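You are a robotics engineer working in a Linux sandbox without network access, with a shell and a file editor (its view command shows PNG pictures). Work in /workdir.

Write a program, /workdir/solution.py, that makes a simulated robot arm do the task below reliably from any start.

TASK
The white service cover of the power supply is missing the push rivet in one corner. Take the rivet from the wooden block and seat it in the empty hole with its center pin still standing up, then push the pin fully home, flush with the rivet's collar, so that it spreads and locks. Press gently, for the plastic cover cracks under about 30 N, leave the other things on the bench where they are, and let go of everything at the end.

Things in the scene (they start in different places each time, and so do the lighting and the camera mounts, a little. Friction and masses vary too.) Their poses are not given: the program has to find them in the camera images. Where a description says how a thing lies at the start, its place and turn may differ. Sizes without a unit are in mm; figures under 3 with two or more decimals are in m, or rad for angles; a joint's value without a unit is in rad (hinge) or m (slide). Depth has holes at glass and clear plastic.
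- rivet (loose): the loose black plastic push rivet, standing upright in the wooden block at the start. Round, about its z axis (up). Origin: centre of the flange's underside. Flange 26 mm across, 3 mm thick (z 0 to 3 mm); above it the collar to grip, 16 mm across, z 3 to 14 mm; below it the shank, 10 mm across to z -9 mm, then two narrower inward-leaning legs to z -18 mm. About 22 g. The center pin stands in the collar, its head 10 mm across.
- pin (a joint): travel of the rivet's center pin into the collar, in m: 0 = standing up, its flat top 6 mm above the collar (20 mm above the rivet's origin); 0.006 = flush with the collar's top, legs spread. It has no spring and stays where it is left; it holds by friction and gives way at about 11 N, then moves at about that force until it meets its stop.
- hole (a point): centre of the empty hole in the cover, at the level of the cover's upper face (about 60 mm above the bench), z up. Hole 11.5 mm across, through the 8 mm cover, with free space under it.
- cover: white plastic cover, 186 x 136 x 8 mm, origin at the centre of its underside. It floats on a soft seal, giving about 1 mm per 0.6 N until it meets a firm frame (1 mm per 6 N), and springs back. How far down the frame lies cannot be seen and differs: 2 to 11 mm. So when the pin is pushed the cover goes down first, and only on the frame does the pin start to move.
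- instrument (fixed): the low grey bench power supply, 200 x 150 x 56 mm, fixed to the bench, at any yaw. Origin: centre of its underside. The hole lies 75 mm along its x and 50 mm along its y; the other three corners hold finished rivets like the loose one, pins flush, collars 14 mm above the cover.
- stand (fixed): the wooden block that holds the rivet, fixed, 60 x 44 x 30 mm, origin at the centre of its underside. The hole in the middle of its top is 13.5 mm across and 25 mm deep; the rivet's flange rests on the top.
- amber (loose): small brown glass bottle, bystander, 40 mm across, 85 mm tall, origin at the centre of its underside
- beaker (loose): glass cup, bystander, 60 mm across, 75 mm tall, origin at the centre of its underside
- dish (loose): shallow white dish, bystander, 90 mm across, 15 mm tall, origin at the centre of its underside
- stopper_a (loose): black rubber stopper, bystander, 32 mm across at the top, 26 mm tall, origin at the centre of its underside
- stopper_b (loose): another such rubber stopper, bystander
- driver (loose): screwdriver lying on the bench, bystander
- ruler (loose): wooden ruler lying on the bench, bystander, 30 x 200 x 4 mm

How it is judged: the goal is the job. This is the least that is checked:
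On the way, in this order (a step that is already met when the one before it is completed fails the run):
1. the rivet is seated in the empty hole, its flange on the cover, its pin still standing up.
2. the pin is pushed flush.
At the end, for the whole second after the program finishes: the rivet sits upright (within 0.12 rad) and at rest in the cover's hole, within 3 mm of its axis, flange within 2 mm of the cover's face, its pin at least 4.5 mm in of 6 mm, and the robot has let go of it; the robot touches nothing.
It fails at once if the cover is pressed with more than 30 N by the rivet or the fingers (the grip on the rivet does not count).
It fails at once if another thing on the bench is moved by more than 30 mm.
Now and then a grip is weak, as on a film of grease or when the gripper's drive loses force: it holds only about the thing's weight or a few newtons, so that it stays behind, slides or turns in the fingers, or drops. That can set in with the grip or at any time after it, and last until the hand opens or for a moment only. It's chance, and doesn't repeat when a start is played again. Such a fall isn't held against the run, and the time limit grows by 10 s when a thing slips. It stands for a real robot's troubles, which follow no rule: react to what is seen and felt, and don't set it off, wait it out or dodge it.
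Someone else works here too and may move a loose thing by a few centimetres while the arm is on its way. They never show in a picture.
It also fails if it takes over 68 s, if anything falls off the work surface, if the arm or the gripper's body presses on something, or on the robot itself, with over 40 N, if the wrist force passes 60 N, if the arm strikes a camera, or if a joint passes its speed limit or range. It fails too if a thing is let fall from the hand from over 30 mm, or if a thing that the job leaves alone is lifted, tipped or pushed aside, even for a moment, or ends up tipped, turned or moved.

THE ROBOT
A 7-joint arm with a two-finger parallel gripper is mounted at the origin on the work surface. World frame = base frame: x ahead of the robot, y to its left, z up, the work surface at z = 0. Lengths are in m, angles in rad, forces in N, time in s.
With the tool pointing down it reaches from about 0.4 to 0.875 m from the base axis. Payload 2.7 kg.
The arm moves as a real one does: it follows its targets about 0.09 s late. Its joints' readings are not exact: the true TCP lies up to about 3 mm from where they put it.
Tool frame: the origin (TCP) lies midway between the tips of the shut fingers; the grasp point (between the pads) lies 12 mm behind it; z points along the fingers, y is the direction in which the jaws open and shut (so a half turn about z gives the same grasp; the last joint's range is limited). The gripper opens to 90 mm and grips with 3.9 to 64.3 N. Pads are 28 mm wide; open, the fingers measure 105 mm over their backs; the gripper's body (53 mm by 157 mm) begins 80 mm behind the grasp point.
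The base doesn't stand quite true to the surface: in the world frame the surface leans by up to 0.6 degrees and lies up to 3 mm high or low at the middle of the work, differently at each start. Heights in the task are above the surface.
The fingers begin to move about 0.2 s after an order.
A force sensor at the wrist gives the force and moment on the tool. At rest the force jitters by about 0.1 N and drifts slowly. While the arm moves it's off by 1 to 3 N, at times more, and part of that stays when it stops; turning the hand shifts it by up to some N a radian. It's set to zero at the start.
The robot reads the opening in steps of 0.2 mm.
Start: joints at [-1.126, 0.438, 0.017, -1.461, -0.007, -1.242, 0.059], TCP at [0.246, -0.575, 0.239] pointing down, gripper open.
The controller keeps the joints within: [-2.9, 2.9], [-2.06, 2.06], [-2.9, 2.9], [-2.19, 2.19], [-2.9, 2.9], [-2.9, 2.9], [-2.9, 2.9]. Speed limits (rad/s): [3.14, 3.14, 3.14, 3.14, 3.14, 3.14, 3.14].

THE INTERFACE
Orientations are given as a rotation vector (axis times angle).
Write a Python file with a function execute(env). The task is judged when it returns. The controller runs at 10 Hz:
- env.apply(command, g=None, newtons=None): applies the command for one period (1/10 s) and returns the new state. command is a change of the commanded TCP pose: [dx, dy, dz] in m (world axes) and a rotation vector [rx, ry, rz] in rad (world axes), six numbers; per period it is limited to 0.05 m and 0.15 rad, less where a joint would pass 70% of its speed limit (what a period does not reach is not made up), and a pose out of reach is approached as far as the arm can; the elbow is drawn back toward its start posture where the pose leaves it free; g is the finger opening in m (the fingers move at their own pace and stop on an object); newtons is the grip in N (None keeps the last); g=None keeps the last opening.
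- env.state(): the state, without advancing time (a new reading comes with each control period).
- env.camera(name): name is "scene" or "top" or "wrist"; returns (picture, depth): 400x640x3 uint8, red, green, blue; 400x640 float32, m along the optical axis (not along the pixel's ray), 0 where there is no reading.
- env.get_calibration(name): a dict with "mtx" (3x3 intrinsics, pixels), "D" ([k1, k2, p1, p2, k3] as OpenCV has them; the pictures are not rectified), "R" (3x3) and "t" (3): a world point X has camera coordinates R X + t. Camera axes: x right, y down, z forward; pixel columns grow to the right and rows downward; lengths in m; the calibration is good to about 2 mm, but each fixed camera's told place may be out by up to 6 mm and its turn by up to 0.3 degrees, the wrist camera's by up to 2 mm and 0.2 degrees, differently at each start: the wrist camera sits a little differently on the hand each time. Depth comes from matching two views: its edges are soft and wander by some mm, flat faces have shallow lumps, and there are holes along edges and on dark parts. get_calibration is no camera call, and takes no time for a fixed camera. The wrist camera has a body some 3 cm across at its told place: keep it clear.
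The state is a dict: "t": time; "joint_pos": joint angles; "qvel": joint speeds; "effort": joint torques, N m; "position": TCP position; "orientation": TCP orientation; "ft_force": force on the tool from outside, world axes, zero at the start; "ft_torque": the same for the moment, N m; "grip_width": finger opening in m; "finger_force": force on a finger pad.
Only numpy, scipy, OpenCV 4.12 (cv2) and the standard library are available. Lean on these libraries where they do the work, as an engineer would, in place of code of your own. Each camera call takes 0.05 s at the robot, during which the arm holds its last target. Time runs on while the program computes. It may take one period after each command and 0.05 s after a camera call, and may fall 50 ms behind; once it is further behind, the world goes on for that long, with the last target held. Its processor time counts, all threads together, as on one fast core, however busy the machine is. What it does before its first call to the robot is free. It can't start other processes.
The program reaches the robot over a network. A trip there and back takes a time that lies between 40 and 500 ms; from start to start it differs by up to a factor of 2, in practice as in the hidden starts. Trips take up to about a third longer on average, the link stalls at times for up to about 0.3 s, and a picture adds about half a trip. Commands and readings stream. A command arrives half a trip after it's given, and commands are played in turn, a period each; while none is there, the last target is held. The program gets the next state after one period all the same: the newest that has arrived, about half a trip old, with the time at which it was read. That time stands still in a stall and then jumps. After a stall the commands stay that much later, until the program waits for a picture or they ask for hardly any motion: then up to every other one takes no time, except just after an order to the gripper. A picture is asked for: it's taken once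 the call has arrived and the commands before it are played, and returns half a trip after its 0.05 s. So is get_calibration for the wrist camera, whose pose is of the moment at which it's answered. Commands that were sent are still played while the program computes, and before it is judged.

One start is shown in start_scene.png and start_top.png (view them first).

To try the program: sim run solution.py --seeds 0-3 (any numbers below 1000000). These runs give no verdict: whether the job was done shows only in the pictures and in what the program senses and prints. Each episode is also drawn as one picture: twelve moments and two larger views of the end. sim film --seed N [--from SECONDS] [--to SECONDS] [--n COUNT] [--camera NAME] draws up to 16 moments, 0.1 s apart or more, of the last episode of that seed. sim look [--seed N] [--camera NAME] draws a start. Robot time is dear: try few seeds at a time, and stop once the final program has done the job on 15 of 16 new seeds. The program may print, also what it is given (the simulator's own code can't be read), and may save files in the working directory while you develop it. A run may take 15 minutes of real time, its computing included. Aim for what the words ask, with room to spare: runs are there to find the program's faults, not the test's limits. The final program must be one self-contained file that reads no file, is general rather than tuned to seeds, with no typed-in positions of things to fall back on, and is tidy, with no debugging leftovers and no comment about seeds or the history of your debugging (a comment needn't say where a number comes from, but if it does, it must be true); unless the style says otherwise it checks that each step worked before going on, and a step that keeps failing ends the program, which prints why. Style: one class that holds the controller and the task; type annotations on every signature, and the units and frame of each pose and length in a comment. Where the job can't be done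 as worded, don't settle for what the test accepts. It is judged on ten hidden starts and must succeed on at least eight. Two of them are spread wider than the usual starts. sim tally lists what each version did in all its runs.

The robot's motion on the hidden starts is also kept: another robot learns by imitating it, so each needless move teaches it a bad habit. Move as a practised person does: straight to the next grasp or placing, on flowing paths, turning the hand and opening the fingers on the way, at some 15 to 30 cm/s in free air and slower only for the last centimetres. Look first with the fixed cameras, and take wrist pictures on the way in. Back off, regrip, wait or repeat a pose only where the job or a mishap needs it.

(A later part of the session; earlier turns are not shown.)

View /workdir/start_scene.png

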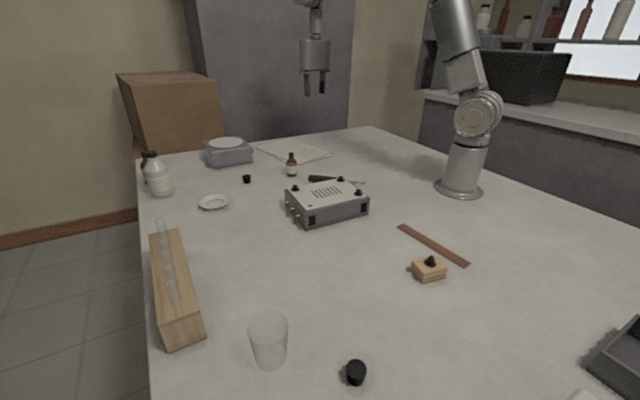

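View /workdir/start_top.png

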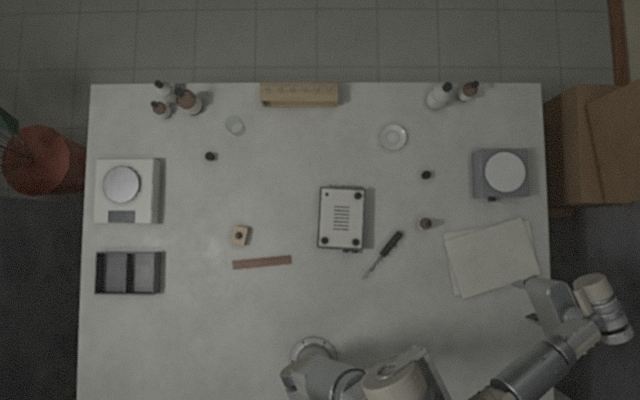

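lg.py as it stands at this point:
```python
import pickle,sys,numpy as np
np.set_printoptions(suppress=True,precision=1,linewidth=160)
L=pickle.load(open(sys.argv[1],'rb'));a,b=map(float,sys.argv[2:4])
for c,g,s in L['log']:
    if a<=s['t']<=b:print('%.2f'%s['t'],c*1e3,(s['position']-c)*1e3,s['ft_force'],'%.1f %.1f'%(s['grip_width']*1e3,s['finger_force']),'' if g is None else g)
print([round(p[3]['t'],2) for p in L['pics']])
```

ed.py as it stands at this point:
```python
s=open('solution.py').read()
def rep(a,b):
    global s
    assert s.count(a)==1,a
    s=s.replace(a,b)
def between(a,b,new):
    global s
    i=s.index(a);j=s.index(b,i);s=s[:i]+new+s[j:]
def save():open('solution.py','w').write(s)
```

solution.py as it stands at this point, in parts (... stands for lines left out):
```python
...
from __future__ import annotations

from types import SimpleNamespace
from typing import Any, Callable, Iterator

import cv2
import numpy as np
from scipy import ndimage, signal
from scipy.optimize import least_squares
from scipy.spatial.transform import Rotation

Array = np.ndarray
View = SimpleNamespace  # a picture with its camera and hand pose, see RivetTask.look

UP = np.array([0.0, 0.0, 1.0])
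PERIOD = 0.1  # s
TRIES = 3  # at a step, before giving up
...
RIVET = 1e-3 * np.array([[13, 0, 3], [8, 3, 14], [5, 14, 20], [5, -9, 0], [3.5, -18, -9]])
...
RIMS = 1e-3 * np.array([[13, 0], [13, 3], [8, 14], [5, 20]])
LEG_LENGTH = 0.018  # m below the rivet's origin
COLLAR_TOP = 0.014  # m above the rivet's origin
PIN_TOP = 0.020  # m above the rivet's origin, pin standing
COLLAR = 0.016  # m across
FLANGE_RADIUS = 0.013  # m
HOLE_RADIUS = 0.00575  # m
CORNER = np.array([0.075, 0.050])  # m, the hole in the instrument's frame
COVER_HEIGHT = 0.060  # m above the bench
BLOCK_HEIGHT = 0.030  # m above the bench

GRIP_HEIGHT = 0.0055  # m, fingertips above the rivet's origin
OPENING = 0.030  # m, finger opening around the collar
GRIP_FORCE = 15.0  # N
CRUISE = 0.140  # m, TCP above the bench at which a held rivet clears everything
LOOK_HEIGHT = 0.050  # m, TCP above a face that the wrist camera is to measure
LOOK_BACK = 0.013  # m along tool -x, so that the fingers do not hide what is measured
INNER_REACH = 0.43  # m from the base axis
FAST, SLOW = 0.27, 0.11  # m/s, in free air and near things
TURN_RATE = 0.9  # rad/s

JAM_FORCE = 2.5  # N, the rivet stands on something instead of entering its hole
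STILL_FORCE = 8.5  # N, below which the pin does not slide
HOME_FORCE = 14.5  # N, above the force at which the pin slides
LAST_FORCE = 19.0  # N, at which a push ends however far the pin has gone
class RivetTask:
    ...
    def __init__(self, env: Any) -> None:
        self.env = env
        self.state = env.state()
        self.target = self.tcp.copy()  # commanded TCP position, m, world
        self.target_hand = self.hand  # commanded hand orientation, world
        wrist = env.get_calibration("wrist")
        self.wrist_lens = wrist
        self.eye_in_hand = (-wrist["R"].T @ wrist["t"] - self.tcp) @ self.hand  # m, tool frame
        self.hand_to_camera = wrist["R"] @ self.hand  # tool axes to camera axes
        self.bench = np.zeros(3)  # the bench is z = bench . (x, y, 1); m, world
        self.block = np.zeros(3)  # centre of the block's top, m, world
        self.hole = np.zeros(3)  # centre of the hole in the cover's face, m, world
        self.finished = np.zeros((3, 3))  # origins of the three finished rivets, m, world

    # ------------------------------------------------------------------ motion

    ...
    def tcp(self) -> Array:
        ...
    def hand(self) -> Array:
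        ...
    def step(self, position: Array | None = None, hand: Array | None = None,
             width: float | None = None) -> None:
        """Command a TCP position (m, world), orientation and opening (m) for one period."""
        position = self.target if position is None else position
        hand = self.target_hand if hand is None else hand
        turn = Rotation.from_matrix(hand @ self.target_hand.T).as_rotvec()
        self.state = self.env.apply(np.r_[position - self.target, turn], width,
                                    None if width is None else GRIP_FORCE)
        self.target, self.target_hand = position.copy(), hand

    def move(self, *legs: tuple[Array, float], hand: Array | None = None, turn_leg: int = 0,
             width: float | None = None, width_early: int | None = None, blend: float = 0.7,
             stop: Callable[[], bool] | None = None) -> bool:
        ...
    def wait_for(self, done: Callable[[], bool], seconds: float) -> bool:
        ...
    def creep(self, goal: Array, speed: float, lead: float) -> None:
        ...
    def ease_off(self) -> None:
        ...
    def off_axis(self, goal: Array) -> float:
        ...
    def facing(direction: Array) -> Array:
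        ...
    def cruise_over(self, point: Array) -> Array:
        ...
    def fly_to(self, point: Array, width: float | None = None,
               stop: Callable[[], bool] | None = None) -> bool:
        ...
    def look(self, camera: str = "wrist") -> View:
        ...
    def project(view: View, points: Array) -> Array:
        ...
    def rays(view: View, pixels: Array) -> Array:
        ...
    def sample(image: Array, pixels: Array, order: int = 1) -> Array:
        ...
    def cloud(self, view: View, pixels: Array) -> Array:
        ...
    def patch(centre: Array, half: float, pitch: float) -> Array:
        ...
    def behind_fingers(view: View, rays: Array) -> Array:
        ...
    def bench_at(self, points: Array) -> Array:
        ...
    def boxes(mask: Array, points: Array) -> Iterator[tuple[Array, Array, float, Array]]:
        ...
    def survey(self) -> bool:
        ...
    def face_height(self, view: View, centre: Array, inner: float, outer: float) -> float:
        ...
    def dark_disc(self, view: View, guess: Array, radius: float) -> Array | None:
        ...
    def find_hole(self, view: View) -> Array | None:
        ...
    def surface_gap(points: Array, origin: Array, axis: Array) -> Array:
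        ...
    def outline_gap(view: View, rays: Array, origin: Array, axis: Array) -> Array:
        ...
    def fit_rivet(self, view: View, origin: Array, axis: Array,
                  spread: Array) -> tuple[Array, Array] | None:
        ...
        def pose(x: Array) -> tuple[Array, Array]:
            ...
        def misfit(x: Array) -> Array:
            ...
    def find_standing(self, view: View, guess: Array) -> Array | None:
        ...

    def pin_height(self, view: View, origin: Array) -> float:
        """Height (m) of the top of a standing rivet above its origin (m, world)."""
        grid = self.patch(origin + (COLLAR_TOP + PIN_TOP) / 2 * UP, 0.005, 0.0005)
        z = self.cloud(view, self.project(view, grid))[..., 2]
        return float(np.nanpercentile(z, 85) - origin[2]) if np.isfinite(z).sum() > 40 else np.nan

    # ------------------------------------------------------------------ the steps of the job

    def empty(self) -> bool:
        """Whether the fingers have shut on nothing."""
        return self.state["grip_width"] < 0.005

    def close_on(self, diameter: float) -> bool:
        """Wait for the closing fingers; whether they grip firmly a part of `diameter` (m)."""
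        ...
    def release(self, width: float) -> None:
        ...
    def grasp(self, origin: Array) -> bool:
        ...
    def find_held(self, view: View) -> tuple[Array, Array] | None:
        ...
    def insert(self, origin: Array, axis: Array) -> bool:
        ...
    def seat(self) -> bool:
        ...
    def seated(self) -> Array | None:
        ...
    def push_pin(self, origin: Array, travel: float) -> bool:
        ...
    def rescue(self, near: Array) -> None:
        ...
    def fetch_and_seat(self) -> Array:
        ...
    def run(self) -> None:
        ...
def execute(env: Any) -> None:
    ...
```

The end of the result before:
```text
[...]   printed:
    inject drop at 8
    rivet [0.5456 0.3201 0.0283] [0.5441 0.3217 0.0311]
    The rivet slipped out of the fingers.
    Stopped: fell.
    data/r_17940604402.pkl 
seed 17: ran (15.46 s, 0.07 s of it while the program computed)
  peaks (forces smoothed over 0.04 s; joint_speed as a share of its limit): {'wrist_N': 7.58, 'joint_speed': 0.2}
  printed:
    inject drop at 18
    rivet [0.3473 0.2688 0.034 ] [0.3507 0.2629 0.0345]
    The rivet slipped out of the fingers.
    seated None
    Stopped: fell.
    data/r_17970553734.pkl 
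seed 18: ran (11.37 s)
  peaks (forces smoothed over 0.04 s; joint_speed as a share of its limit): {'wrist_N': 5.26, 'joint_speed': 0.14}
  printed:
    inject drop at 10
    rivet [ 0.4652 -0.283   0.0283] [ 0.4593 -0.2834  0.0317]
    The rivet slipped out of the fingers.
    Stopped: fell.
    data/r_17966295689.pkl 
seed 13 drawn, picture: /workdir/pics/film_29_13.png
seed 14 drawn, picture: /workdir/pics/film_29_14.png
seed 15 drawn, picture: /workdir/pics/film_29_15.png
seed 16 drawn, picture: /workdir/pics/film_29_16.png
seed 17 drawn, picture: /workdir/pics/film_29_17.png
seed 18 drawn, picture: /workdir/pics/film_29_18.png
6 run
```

```bash
cd /workdir; cat > v4.py <<'E'
import pickle,sys,numpy as np,cv2
rows=[]
for f in sys.argv[1:]:
    L=pickle.load(open(f,'rb'));r=[p[1][:320,:,::-1] for p in L['pics'][-2:]]
    p=L['pics'][-1];d=p[2][:320];h=cv2.applyColorMap(np.clip((.46-d)/.2*255,0,255).astype('u1'),cv2.COLORMAP_TURBO);h[d==0]=0
    rows.append(np.hstack(r+[h]))
cv2.imwrite('a.png',np.vstack(rows))
E
python3 v4.py data/r_{17936417908,17942417851,17939753723,17940604402,17970553734,17966295689}.pkl;  python3 lg.py data/r_17936417908.pkl 6 11
```

View /workdir/a.png

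```text
6.00 [365.8 359.5  67.6] [-0.5 -2.8 13.5] [0.7 0.1 1. ] 30.0 0.0 
6.09 [366.1 360.4  60.1] [-0.5 -2.5 14.6] [1.  0.1 0.3] 30.0 0.0 
6.20 [366.2 360.8  52.9] [-0.2 -1.3 13.4] [0.9 0.4 0.5] 30.0 0.0 
6.29 [366.2 360.9  46.2] [ 0.5 -0.1 13.5] [ 0.9  0.  -0.1] 30.0 0.0 
6.41 [366.2 360.9  41. ] [ 1.6  1.3 11.1] [1.2 0.  0.6] 30.0 0.0 
6.50 [366.2 360.9  38.4] [2.4 2.1 8.5] [ 1.3 -0.2 -0.3] 30.0 0.0 
6.60 [366.2 360.9  37.9] [1.8 1.4 4.2] [ 0.8 -0.2 -0.5] 30.0 0.0 0.0
6.70 [366.2 360.9  37.8] [0.9 0.5 1.7] [ 0.5 -0.3 -0.4] 30.0 0.0 
6.78 [366.2 360.9  37.8] [0.5 0.  1. ] [ 0.8 -0.3 -0.2] 30.0 0.0 
6.78 [366.2 360.9  37.8] [0.5 0.  1. ] [ 0.8 -0.3 -0.2] 30.0 0.0 
7.00 [366.2 360.9  37.8] [-1.  -1.   0.6] [0.5 0.6 1.7] 14.9 15.0 
7.09 [366.2 360.9  37.9] [-1.2 -1.2  0.5] [0.8 1.1 1.5] 14.9 15.0 
7.20 [366.2 360.9  38.9] [-1.2 -1.2 -0.6] [-0.3  1.   5.1] 14.9 15.0 
7.30 [366.2 360.9  42.7] [-1.1 -1.1 -4.4] [-1.   0.5  6. ] 14.9 15.0 
7.40 [366.2 360.9  50.7] [ -1.   -1.1 -12.3] [0.  0.5 0.1] 14.9 15.0 
7.50 [366.2 360.9  62.9] [ -0.8  -0.9 -23.7] [0.2 0.8 0. ] 14.9 15.0 
7.59 [366.2 360.9  77.9] [ -1.4  -1.6 -36. ] [ 0.1  0.6 -1. ] 14.9 15.0 
7.69 [366.3 360.8  93.8] [ -1.2  -1.9 -42.4] [ 0.7  0.1 -0.8] 14.9 15.0 
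7.81 [366.8 359.7 109.1] [ -0.8  -0.5 -40.2] [ 1.   0.8 -0.1] 14.9 15.0 
7.89 [369.  355.1 122.2] [ -2.7   4.5 -39.7] [ 1.1  0.2 -0.2] 14.9 15.0 
8.00 [374.3 344.2 131.3] [ -7.5  15.2 -31.4] [ 0.9 -0.6  0.1] 14.9 15.0 
8.10 [382.7 326.8 136.3] [-14.8  30.6 -21.8] [-0.  -0.4  0.2] 14.9 15.0 
8.20 [393.4 304.7 138.3] [-23.4  47.4 -11.9] [ 0.2  0.1 -0.3] 14.9 15.0 
8.30 [405.  280.6 139. ] [-28.4  58.8  -4.5] [ 0.2  1.3 -0.7] 14.9 15.0 
8.40 [416.7 256.3 139.6] [-27.7  64.8   0.5] [0.4 1.6 0.1] 14.9 15.0 0.018
8.51 [428.5 232.  140.2] [-26.6  62.4   1.4] [ 0.3  0.7 -0.5] 14.9 15.0 
8.60 [440.2 207.7 140.8] [-28.3  62.6   0.5] [ 1.1  0.4 -0.3] 14.9 15.0 
8.70 [452.  183.4 141.4] [-28.3  62.    0.4] [ 0.9 -0.5  0.1] 15.9 0.2 0.0
8.80 [463.7 159.1 142. ] [-28.8  61.6   0.4] [-0.7  0.5 -0.6] 17.7 0.0 
8.90 [475.5 134.8 142.6] [-31.1  60.3   0.4] [-0.8 -0.8 -0.2] 17.9 0.0 
8.99 [487.2 110.5 143.2] [-33.   62.    1.3] [-1.2 -1.4  0.1] 17.5 0.0 
9.09 [498.9  86.2 143.8] [-32.9  62.2   1.9] [ 0.  -0.8  0. ] 8.8 0.0 
9.20 [510.5  62.2 144.2] [-31.9  60.    2.3] [ 0.5  0.1 -0.9] 1.0 0.0 
9.30 [519.8  43.1 144.6] [-29.5  54.9   2.6] [-0.  -0.2 -0.5] 0.4 0.0 
9.41 [525.6  31.1 144.8] [-22.8  40.8   3. ] [ 0.4  1.1 -0. ] 0.4 0.0 
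9.50 [527.9  26.3 144.9] [-15.4  25.    3.3] [ 0.8 -0.8 -0.2] 0.4 0.0 
9.60 [527.8  26.3 144.9] [-7.5  7.9  3.6] [ 0.5 -0.2  1.1] 0.4 0.0 0.04
9.70 [527.1  26.5 145.5] [-2.1 -2.9  3.1] [ 1.2 -0.8  0.6] 0.4 0.0 
9.80 [524.4  27.4 147.6] [ 2.4 -7.   0.3] [ 0.7 -0.9  0.7] 0.4 0.0 
9.90 [518.7  29.1 152.1] [ 8.3 -5.4 -4.9] [ 0.8 -0.1  0.2] 1.4 0.0 
10.00 [509.9  31.8 159. ] [ 16.9  -5.3 -12.1] [ 0.5 -0.2  0.3] 10.5 0.0 
10.10 [499.2  35.1 167.4] [ 25.5  -8.1 -18.5] [1.  0.  0.3] 22.3 0.0 
10.20 [487.9  38.6 176.2] [ 28.8 -11.  -21.9] [ 1.2  0.1 -0.2] 34.2 0.0 
10.30 [477.6  41.8 184.2] [ 28.5 -10.9 -21.7] [ 0.  -0.5  0.3] 39.2 0.0 
10.40 [469.8  44.2 190.4] [ 25.   -8.8 -18.4] [ 0.5 -0.3  0.5] 40.0 0.0 
10.50 [465.1  45.6 194.1] [ 18.6  -6.1 -12.9] [ 0.5 -0.3  1.4] 40.0 0.0 
10.58 [463.1  46.2 195.6] [12.5 -4.1 -8. ] [ 0.4 -0.5  0.9] 40.0 0.0 
10.69 [462.7  46.3 195.9] [ 5.4 -2.3 -2.4] [ 0.6 -0.2  0.6] 40.0 0.0 
10.81 [462.7  46.4 195.9] [ 1.4 -0.6  0.5] [ 0.6  0.2 -0.3] 40.0 0.0 
10.88 [462.7  46.4 195.9] [ 0.4 -0.2  1. ] [ 0.6 -0.   0.1] 40.0 0.0 
[0.21, 5.5, 11.17, 12.96]
```

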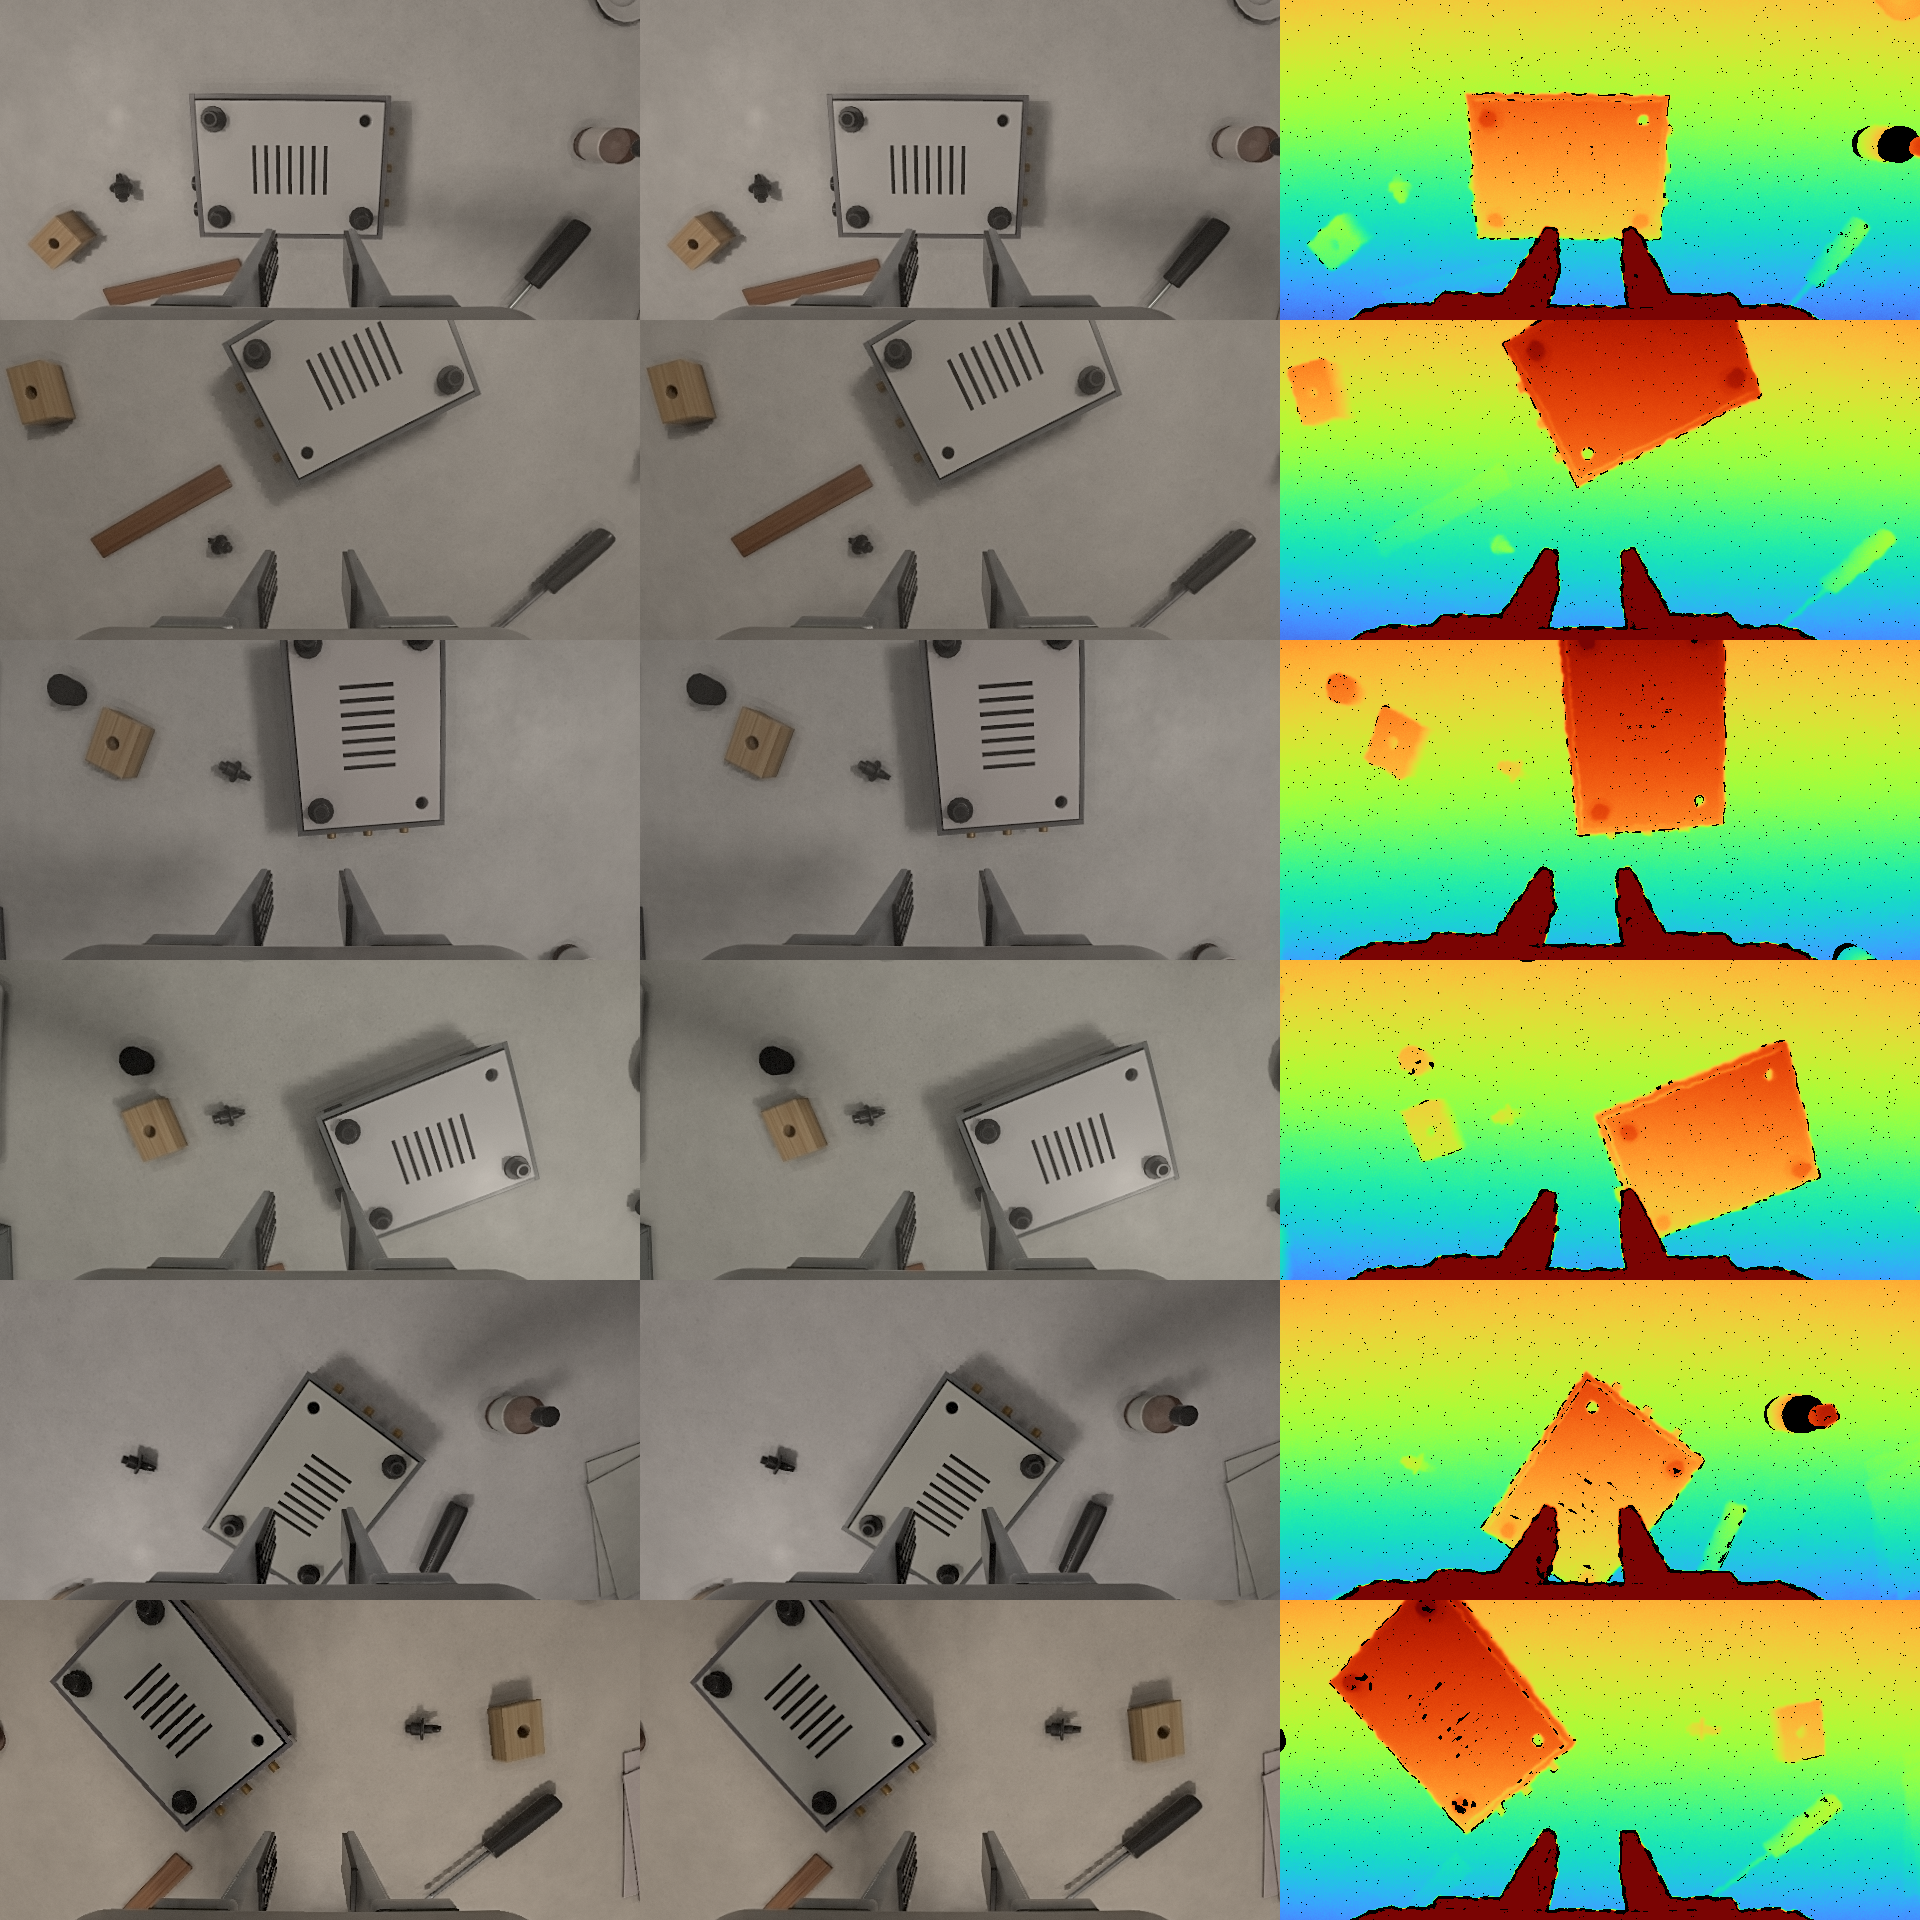

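```bash
cd /workdir; cat > edit3.py <<'E'
from ed import *
rep("from scipy.optimize import least_squares\n","from scipy.optimize import least_squares\nfrom scipy.spatial import KDTree\n")
rep("GRIP_HEIGHT = ","""# Elevations (rad) of the axis of a rivet that lies on a level face.
ON_HEAD, ON_LEGS = -0.43, 0.51

GRIP_HEIGHT = """)
rep("GRIP_FORCE = 15.0","""FLANGE_GRIP = np.array([0.003, 0.004])  # m, TCP from the flange's centre: toward the head, past it
WIDE_OPENING = 0.040  # m, finger opening around the flange
GRIP_FORCE = 15.0""")
rep("FAST, SLOW =","""WRIST_BACK = 0.30  # m, roughly, from the TCP back to the wrist
WRIST_REACH = (0.39, 0.82)  # m, the wrist's distance from the base axis
MAX_TILT = 0.85  # rad, of the hand from pointing down
FAST, SLOW =""")
rep("        self.finished = np.zeros((3, 3))  # origins of the three finished rivets, m, world\n","""        self.finished = np.zeros((3, 3))  # origins of the three finished rivets, m, world
        self.last_grip = self.tcp  # TCP position when the fingers last held something, m, world
        self.pin_travel = 0.0  # m that the pin has yet to go, as last seen
""")
rep("        self.target, self.target_hand = position.copy(), hand\n","""        self.target, self.target_hand = position.copy(), hand
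        if self.state["finger_force"] > 1.0 and not self.empty():
            self.last_grip = self.tcp
""")
rep("    # ------------------------------------------------------------------ the steps of the job\n",'''    def fit_loose(self, view: View, region: Array) -> tuple[float, Array, Array]:
        """Misfit (about 1 if it is the rivet) and pose (m, world) for a dark region of a picture."""
        mask = region.astype(np.uint8)
        border = max(cv2.findContours(mask, cv2.RETR_EXTERNAL, cv2.CHAIN_APPROX_NONE)[0], key=len)[:, 0]
        rays = self.rays(view, border[::max(1, len(border) // 45)])
        rays /= np.linalg.norm(rays, axis=1, keepdims=True)
        inner = np.argwhere(cv2.erode(mask, np.ones((3, 3), np.uint8)) & (view.depth > 0))[:, ::-1]
        if len(inner) < 20:
            return np.inf, view.eye, UP
        points = self.cloud(view, inner[::max(1, len(inner) // 70)])
        distance = np.median(np.linalg.norm(points - view.eye, axis=1)) + 0.006  # m, to its middle
        middle = self.rays(view, np.argwhere(region).mean(axis=0)[::-1])
        middle = view.eye + distance * middle / np.linalg.norm(middle)
        lines = view.eye + rays[:, None] * (distance + np.arange(-0.018, 0.018, 0.001))[:, None]

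        def pose(x: Array) -> tuple[Array, Array]:
            axis = x[3:] / np.linalg.norm(x[3:])
            return middle + 0.01 * x[:3] - 0.002 * axis, axis

        def misfit(x: Array) -> Array:
            return np.r_[(self.surface_gap(lines, *pose(x)).min(axis=1) + 0.0006) / 0.0006,
                         self.surface_gap(points, *pose(x)) / 0.0012, np.linalg.norm(x[3:]) - 1]

        starts = [min((np.r_[0, 0, 0, np.cos(rise) * np.array([np.cos(yaw), np.sin(yaw)]), np.sin(rise)]
                       for yaw in np.linspace(0, np.pi, 8, endpoint=False) + half),
                      key=lambda x: np.abs(misfit(x)).sum())
                  for rise in (ON_HEAD, ON_LEGS, 1.4) for half in (0, np.pi)]
        starts.sort(key=lambda x: np.abs(misfit(x)).sum())
        fit = min((least_squares(misfit, x, loss="soft_l1", x_scale=0.2, max_nfev=12, ftol=3e-3)
                   for x in starts[:4]), key=lambda result: result.cost)
        return float(np.sqrt(2 * fit.cost / len(fit.fun))), *pose(fit.x)

    def find_loose(self, view: View, near: Array, within: float) -> tuple[Array, Array] | None:
        """Pose (m, world) of the rivet, however it lies, `within` (m) of `near` (m, world)."""
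        grey = cv2.GaussianBlur(view.colour.max(axis=2), (0, 0), 0.7)
        ground = cv2.medianBlur(grey.astype(np.uint8), 81)
        dark = ((grey < 0.7 * ground) & ~((view.depth > 0) & (view.depth < 0.2))).astype(np.uint8)
        kernel = np.ones((3, 3), np.uint8)
        labels, _ = ndimage.label(cv2.morphologyEx(dark, cv2.MORPH_OPEN, kernel))
        candidates = []
        for label in np.flatnonzero(np.bincount(labels.ravel())[1:] > 120) + 1:
            region = labels == label
            # Cut halfway between the thing's own shade and the ground's, which sheds its shadow.
            cut = 0.6 * np.percentile(grey[region], 30) + 0.4 * np.median(ground[region])
            parts, _ = ndimage.label(cv2.morphologyEx((region & (grey < cut)).astype(np.uint8),
                                                      cv2.MORPH_OPEN, kernel))
            region = ndimage.binary_fill_holes(parts == np.bincount(parts.ravel())[1:].argmax() + 1) \\
                if parts.any() else region
            seen = np.argwhere(region & (view.depth > 0))[:, ::-1]
            if len(seen) < 40:
                continue
            centre = np.median(self.cloud(view, seen[::4]), axis=0)
            area = region.sum() * (np.linalg.norm(centre - view.eye) / view.mtx[0, 0]) ** 2  # m^2
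            apart = np.linalg.norm((centre - near)[:2])
            if (3e-4 < area < 9e-4 and apart < within and centre[2] < self.hole[2] + 0.04
                    and np.linalg.norm((self.finished - centre)[:, :2], axis=1).min() > 0.018):
                candidates.append((apart, region))
        for _, region in sorted(candidates, key=lambda candidate: candidate[0])[:4]:
            misfit, origin, axis = self.fit_loose(view, region)
            print("loose", misfit, origin, axis, np.degrees(np.arcsin(axis[2])))
            if misfit < 1.05:
                return origin, axis
        return None

    # ------------------------------------------------------------------ the steps of the job
''')
save()
E
python3 edit3.py; cat > off2.py <<'E'
import pickle,sys,numpy as np,time
from solution import *
np.set_printoptions(suppress=True,precision=3,linewidth=160)
class E:
    def __init__(s,L):s.L=L;s.p=(0,0,0,L['s0'])
    def state(s):return s.p[3]
    def apply(s,*a):return s.p[3]
    def camera(s,n):return s.p[1],s.p[2]
    def get_calibration(s,n):return s.L['cal'][n]
def load(f):
    L=pickle.load(open(f,'rb'));e=E(L);T=RivetTask(e);e.p=L['pics'][0];T.survey();return L,e,T
def draw(T,v,o,a,h=40):
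    c=T.project(v,o);u0,v0=np.round(c).astype(int)-h
    im=cv2.getRectSubPix(v.colour[...,::-1].copy(),(2*h+1,2*h+1),(float(u0+h),float(v0+h)));im=cv2.resize((255*(im/220)**.6).clip(0,255).astype('u1'),None,fx=4,fy=4,interpolation=cv2.INTER_CUBIC)
    B=np.linalg.svd(a[None])[2][1:];an=np.linspace(0,6.28,30)
    for r,z0,z1 in RIVET[[0,2,4]]:
        for p in T.project(v,o+a*(z1 if z1>0 else z0)+r*np.c_[np.cos(an),np.sin(an)]@B):cv2.circle(im,tuple(((p-[u0,v0]+.5)*4).astype(int).tolist()),1,(0,0,255) if z1>0 else (0,255,0))
    return im
if __name__=='__main__':
  ims=[]
  for f in sys.argv[1:]:
    L,e,T=load(f);print(f)
    for e.p in L['pics'][-2:]:
        v=T.look();t=time.time();r=T.find_loose(v,v.tcp,.5);print(time.time()-t)
        ims.append(draw(T,v,*r) if r else np.zeros((324,324,3),'u1'))
    fl=T.fit_loose;T.fit_loose=lambda *a:(lambda r:(r[0]+10,)+r[1:])(fl(*a));T.find_loose(v,v.tcp,.5)
  cv2.imwrite('a.png',np.vstack([np.hstack(ims[0::2]),np.hstack(ims[1::2])]))
E
OMP_NUM_THREADS=1 python3 off2.py data/r_{17936417908,17942417851,17939753723,17940604402,17970553734,17966295689}.pkl
```

View /workdir/a.png

```text
data/r_17936417908.pkl
loose 2.990457076582175 [0.421 0.045 0.053] [ 0.217 -0.976 -0.032] -1.8611021553020306
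loose 5.56715144326702 [0.433 0.156 0.057] [-0.793 -0.595  0.128] 7.337839996525876
loose 1.6257422035332119 [ 0.704 -0.278  0.001] [ 0.496  0.858 -0.134] -7.70359821679572
1.4983396530151367
loose 3.0313122312918255 [0.42  0.043 0.053] [ 0.234 -0.971 -0.056] -3.2087120230553507
loose 5.549954500068546 [0.434 0.156 0.056] [-0.806 -0.57   0.159] 9.145693549050808
loose 1.5343693909484422 [ 0.705 -0.273  0.003] [-0.372 -0.908  0.192] 11.069142034989923
1.484405279159546
loose 13.031312231291825 [0.42  0.043 0.053] [ 0.234 -0.971 -0.056] -3.2087120230553507
loose 15.549954500068546 [0.434 0.156 0.056] [-0.806 -0.57   0.159] 9.145693549050808
loose 11.534369390948441 [ 0.705 -0.273  0.003] [-0.372 -0.908  0.192] 11.069142034989923
data/r_17942417851.pkl
loose 0.6327706639462133 [0.281 0.171 0.007] [ 0.013 -0.835  0.55 ] 33.38294600682914
0.588721513748169
loose 0.6831195932866495 [0.281 0.171 0.007] [ 0.013 -0.866  0.499] 29.952538199267927
0.6220400333404541
loose 10.68311959328665 [0.281 0.171 0.007] [ 0.013 -0.866  0.499] 29.952538199267927
data/r_17939753723.pkl
loose 0.7115545270984327 [0.606 0.234 0.01 ] [0.199 0.814 0.546] 33.0734901596139
0.7619726657867432
loose 0.6957533799812933 [0.606 0.234 0.01 ] [0.206 0.803 0.56 ] 34.02670538715135
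0.879270076751709
loose 10.695753379981292 [0.606 0.234 0.01 ] [0.206 0.803 0.56 ] 34.02670538715135
loose 11.656356266116205 [ 0.473 -0.243 -0.001] [-0.975  0.093 -0.2  ] -11.515555119797689
loose 11.692404164685282 [0.331 0.517 0.002] [-0.973 -0.221  0.062] 3.5486463790644796
loose 11.553083289142439 [ 0.406 -0.315  0.013] [-0.259 -0.737 -0.625] -38.68482421743383
data/r_17940604402.pkl
loose 1.0475566378263894 [0.581 0.241 0.011] [-0.344  0.723  0.599] 36.81489600760948
0.6960053443908691
loose 1.1609340346974117 [0.581 0.241 0.012] [-0.34   0.73   0.592] 36.32599955175748
loose 1.0010156328750344 [ 0.644  0.532 -0.002] [ 0.007 -0.773 -0.635] -39.41536436953729
0.9448270797729492
loose 11.160934034697412 [0.581 0.241 0.012] [-0.34   0.73   0.592] 36.32599955175748
loose 11.001015632875035 [ 0.644  0.532 -0.002] [ 0.007 -0.773 -0.635] -39.41536436953729
loose 11.155786954833045 [ 0.604 -0.298  0.003] [-0.936 -0.243  0.256] 14.814048313157935
data/r_17970553734.pkl
loose 1.1105515301412299 [ 0.506 -0.326  0.081] [-0.739 -0.64  -0.212] -12.212637146517004
loose 2.322696322145561 [0.384 0.253 0.016] [ 0.908  0.234 -0.348] -20.381386227407297
0.895463228225708
loose 1.1676400820161172 [ 0.507 -0.325  0.081] [-0.702 -0.667 -0.25 ] -14.469830935627703
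loose 2.3363391713062027 [0.386 0.256 0.014] [0.374 0.698 0.611] 37.69135914540386
0.9513130187988281
loose 11.167640082016117 [ 0.507 -0.325  0.081] [-0.702 -0.667 -0.25 ] -14.469830935627703
loose 12.336339171306204 [0.386 0.256 0.014] [0.374 0.698 0.611] 37.69135914540386
data/r_17966295689.pkl
loose 1.2797495721617174 [ 0.473 -0.181  0.015] [ 0.174  0.837 -0.519] -31.275601490911395
0.7037670612335205
loose 1.2962334172066385 [ 0.473 -0.181  0.016] [ 0.212  0.812 -0.543] -32.919950701971985
0.6610620021820068
loose 11.296233417206638 [ 0.473 -0.181  0.016] [ 0.212  0.812 -0.543] -32.919950701971985
```

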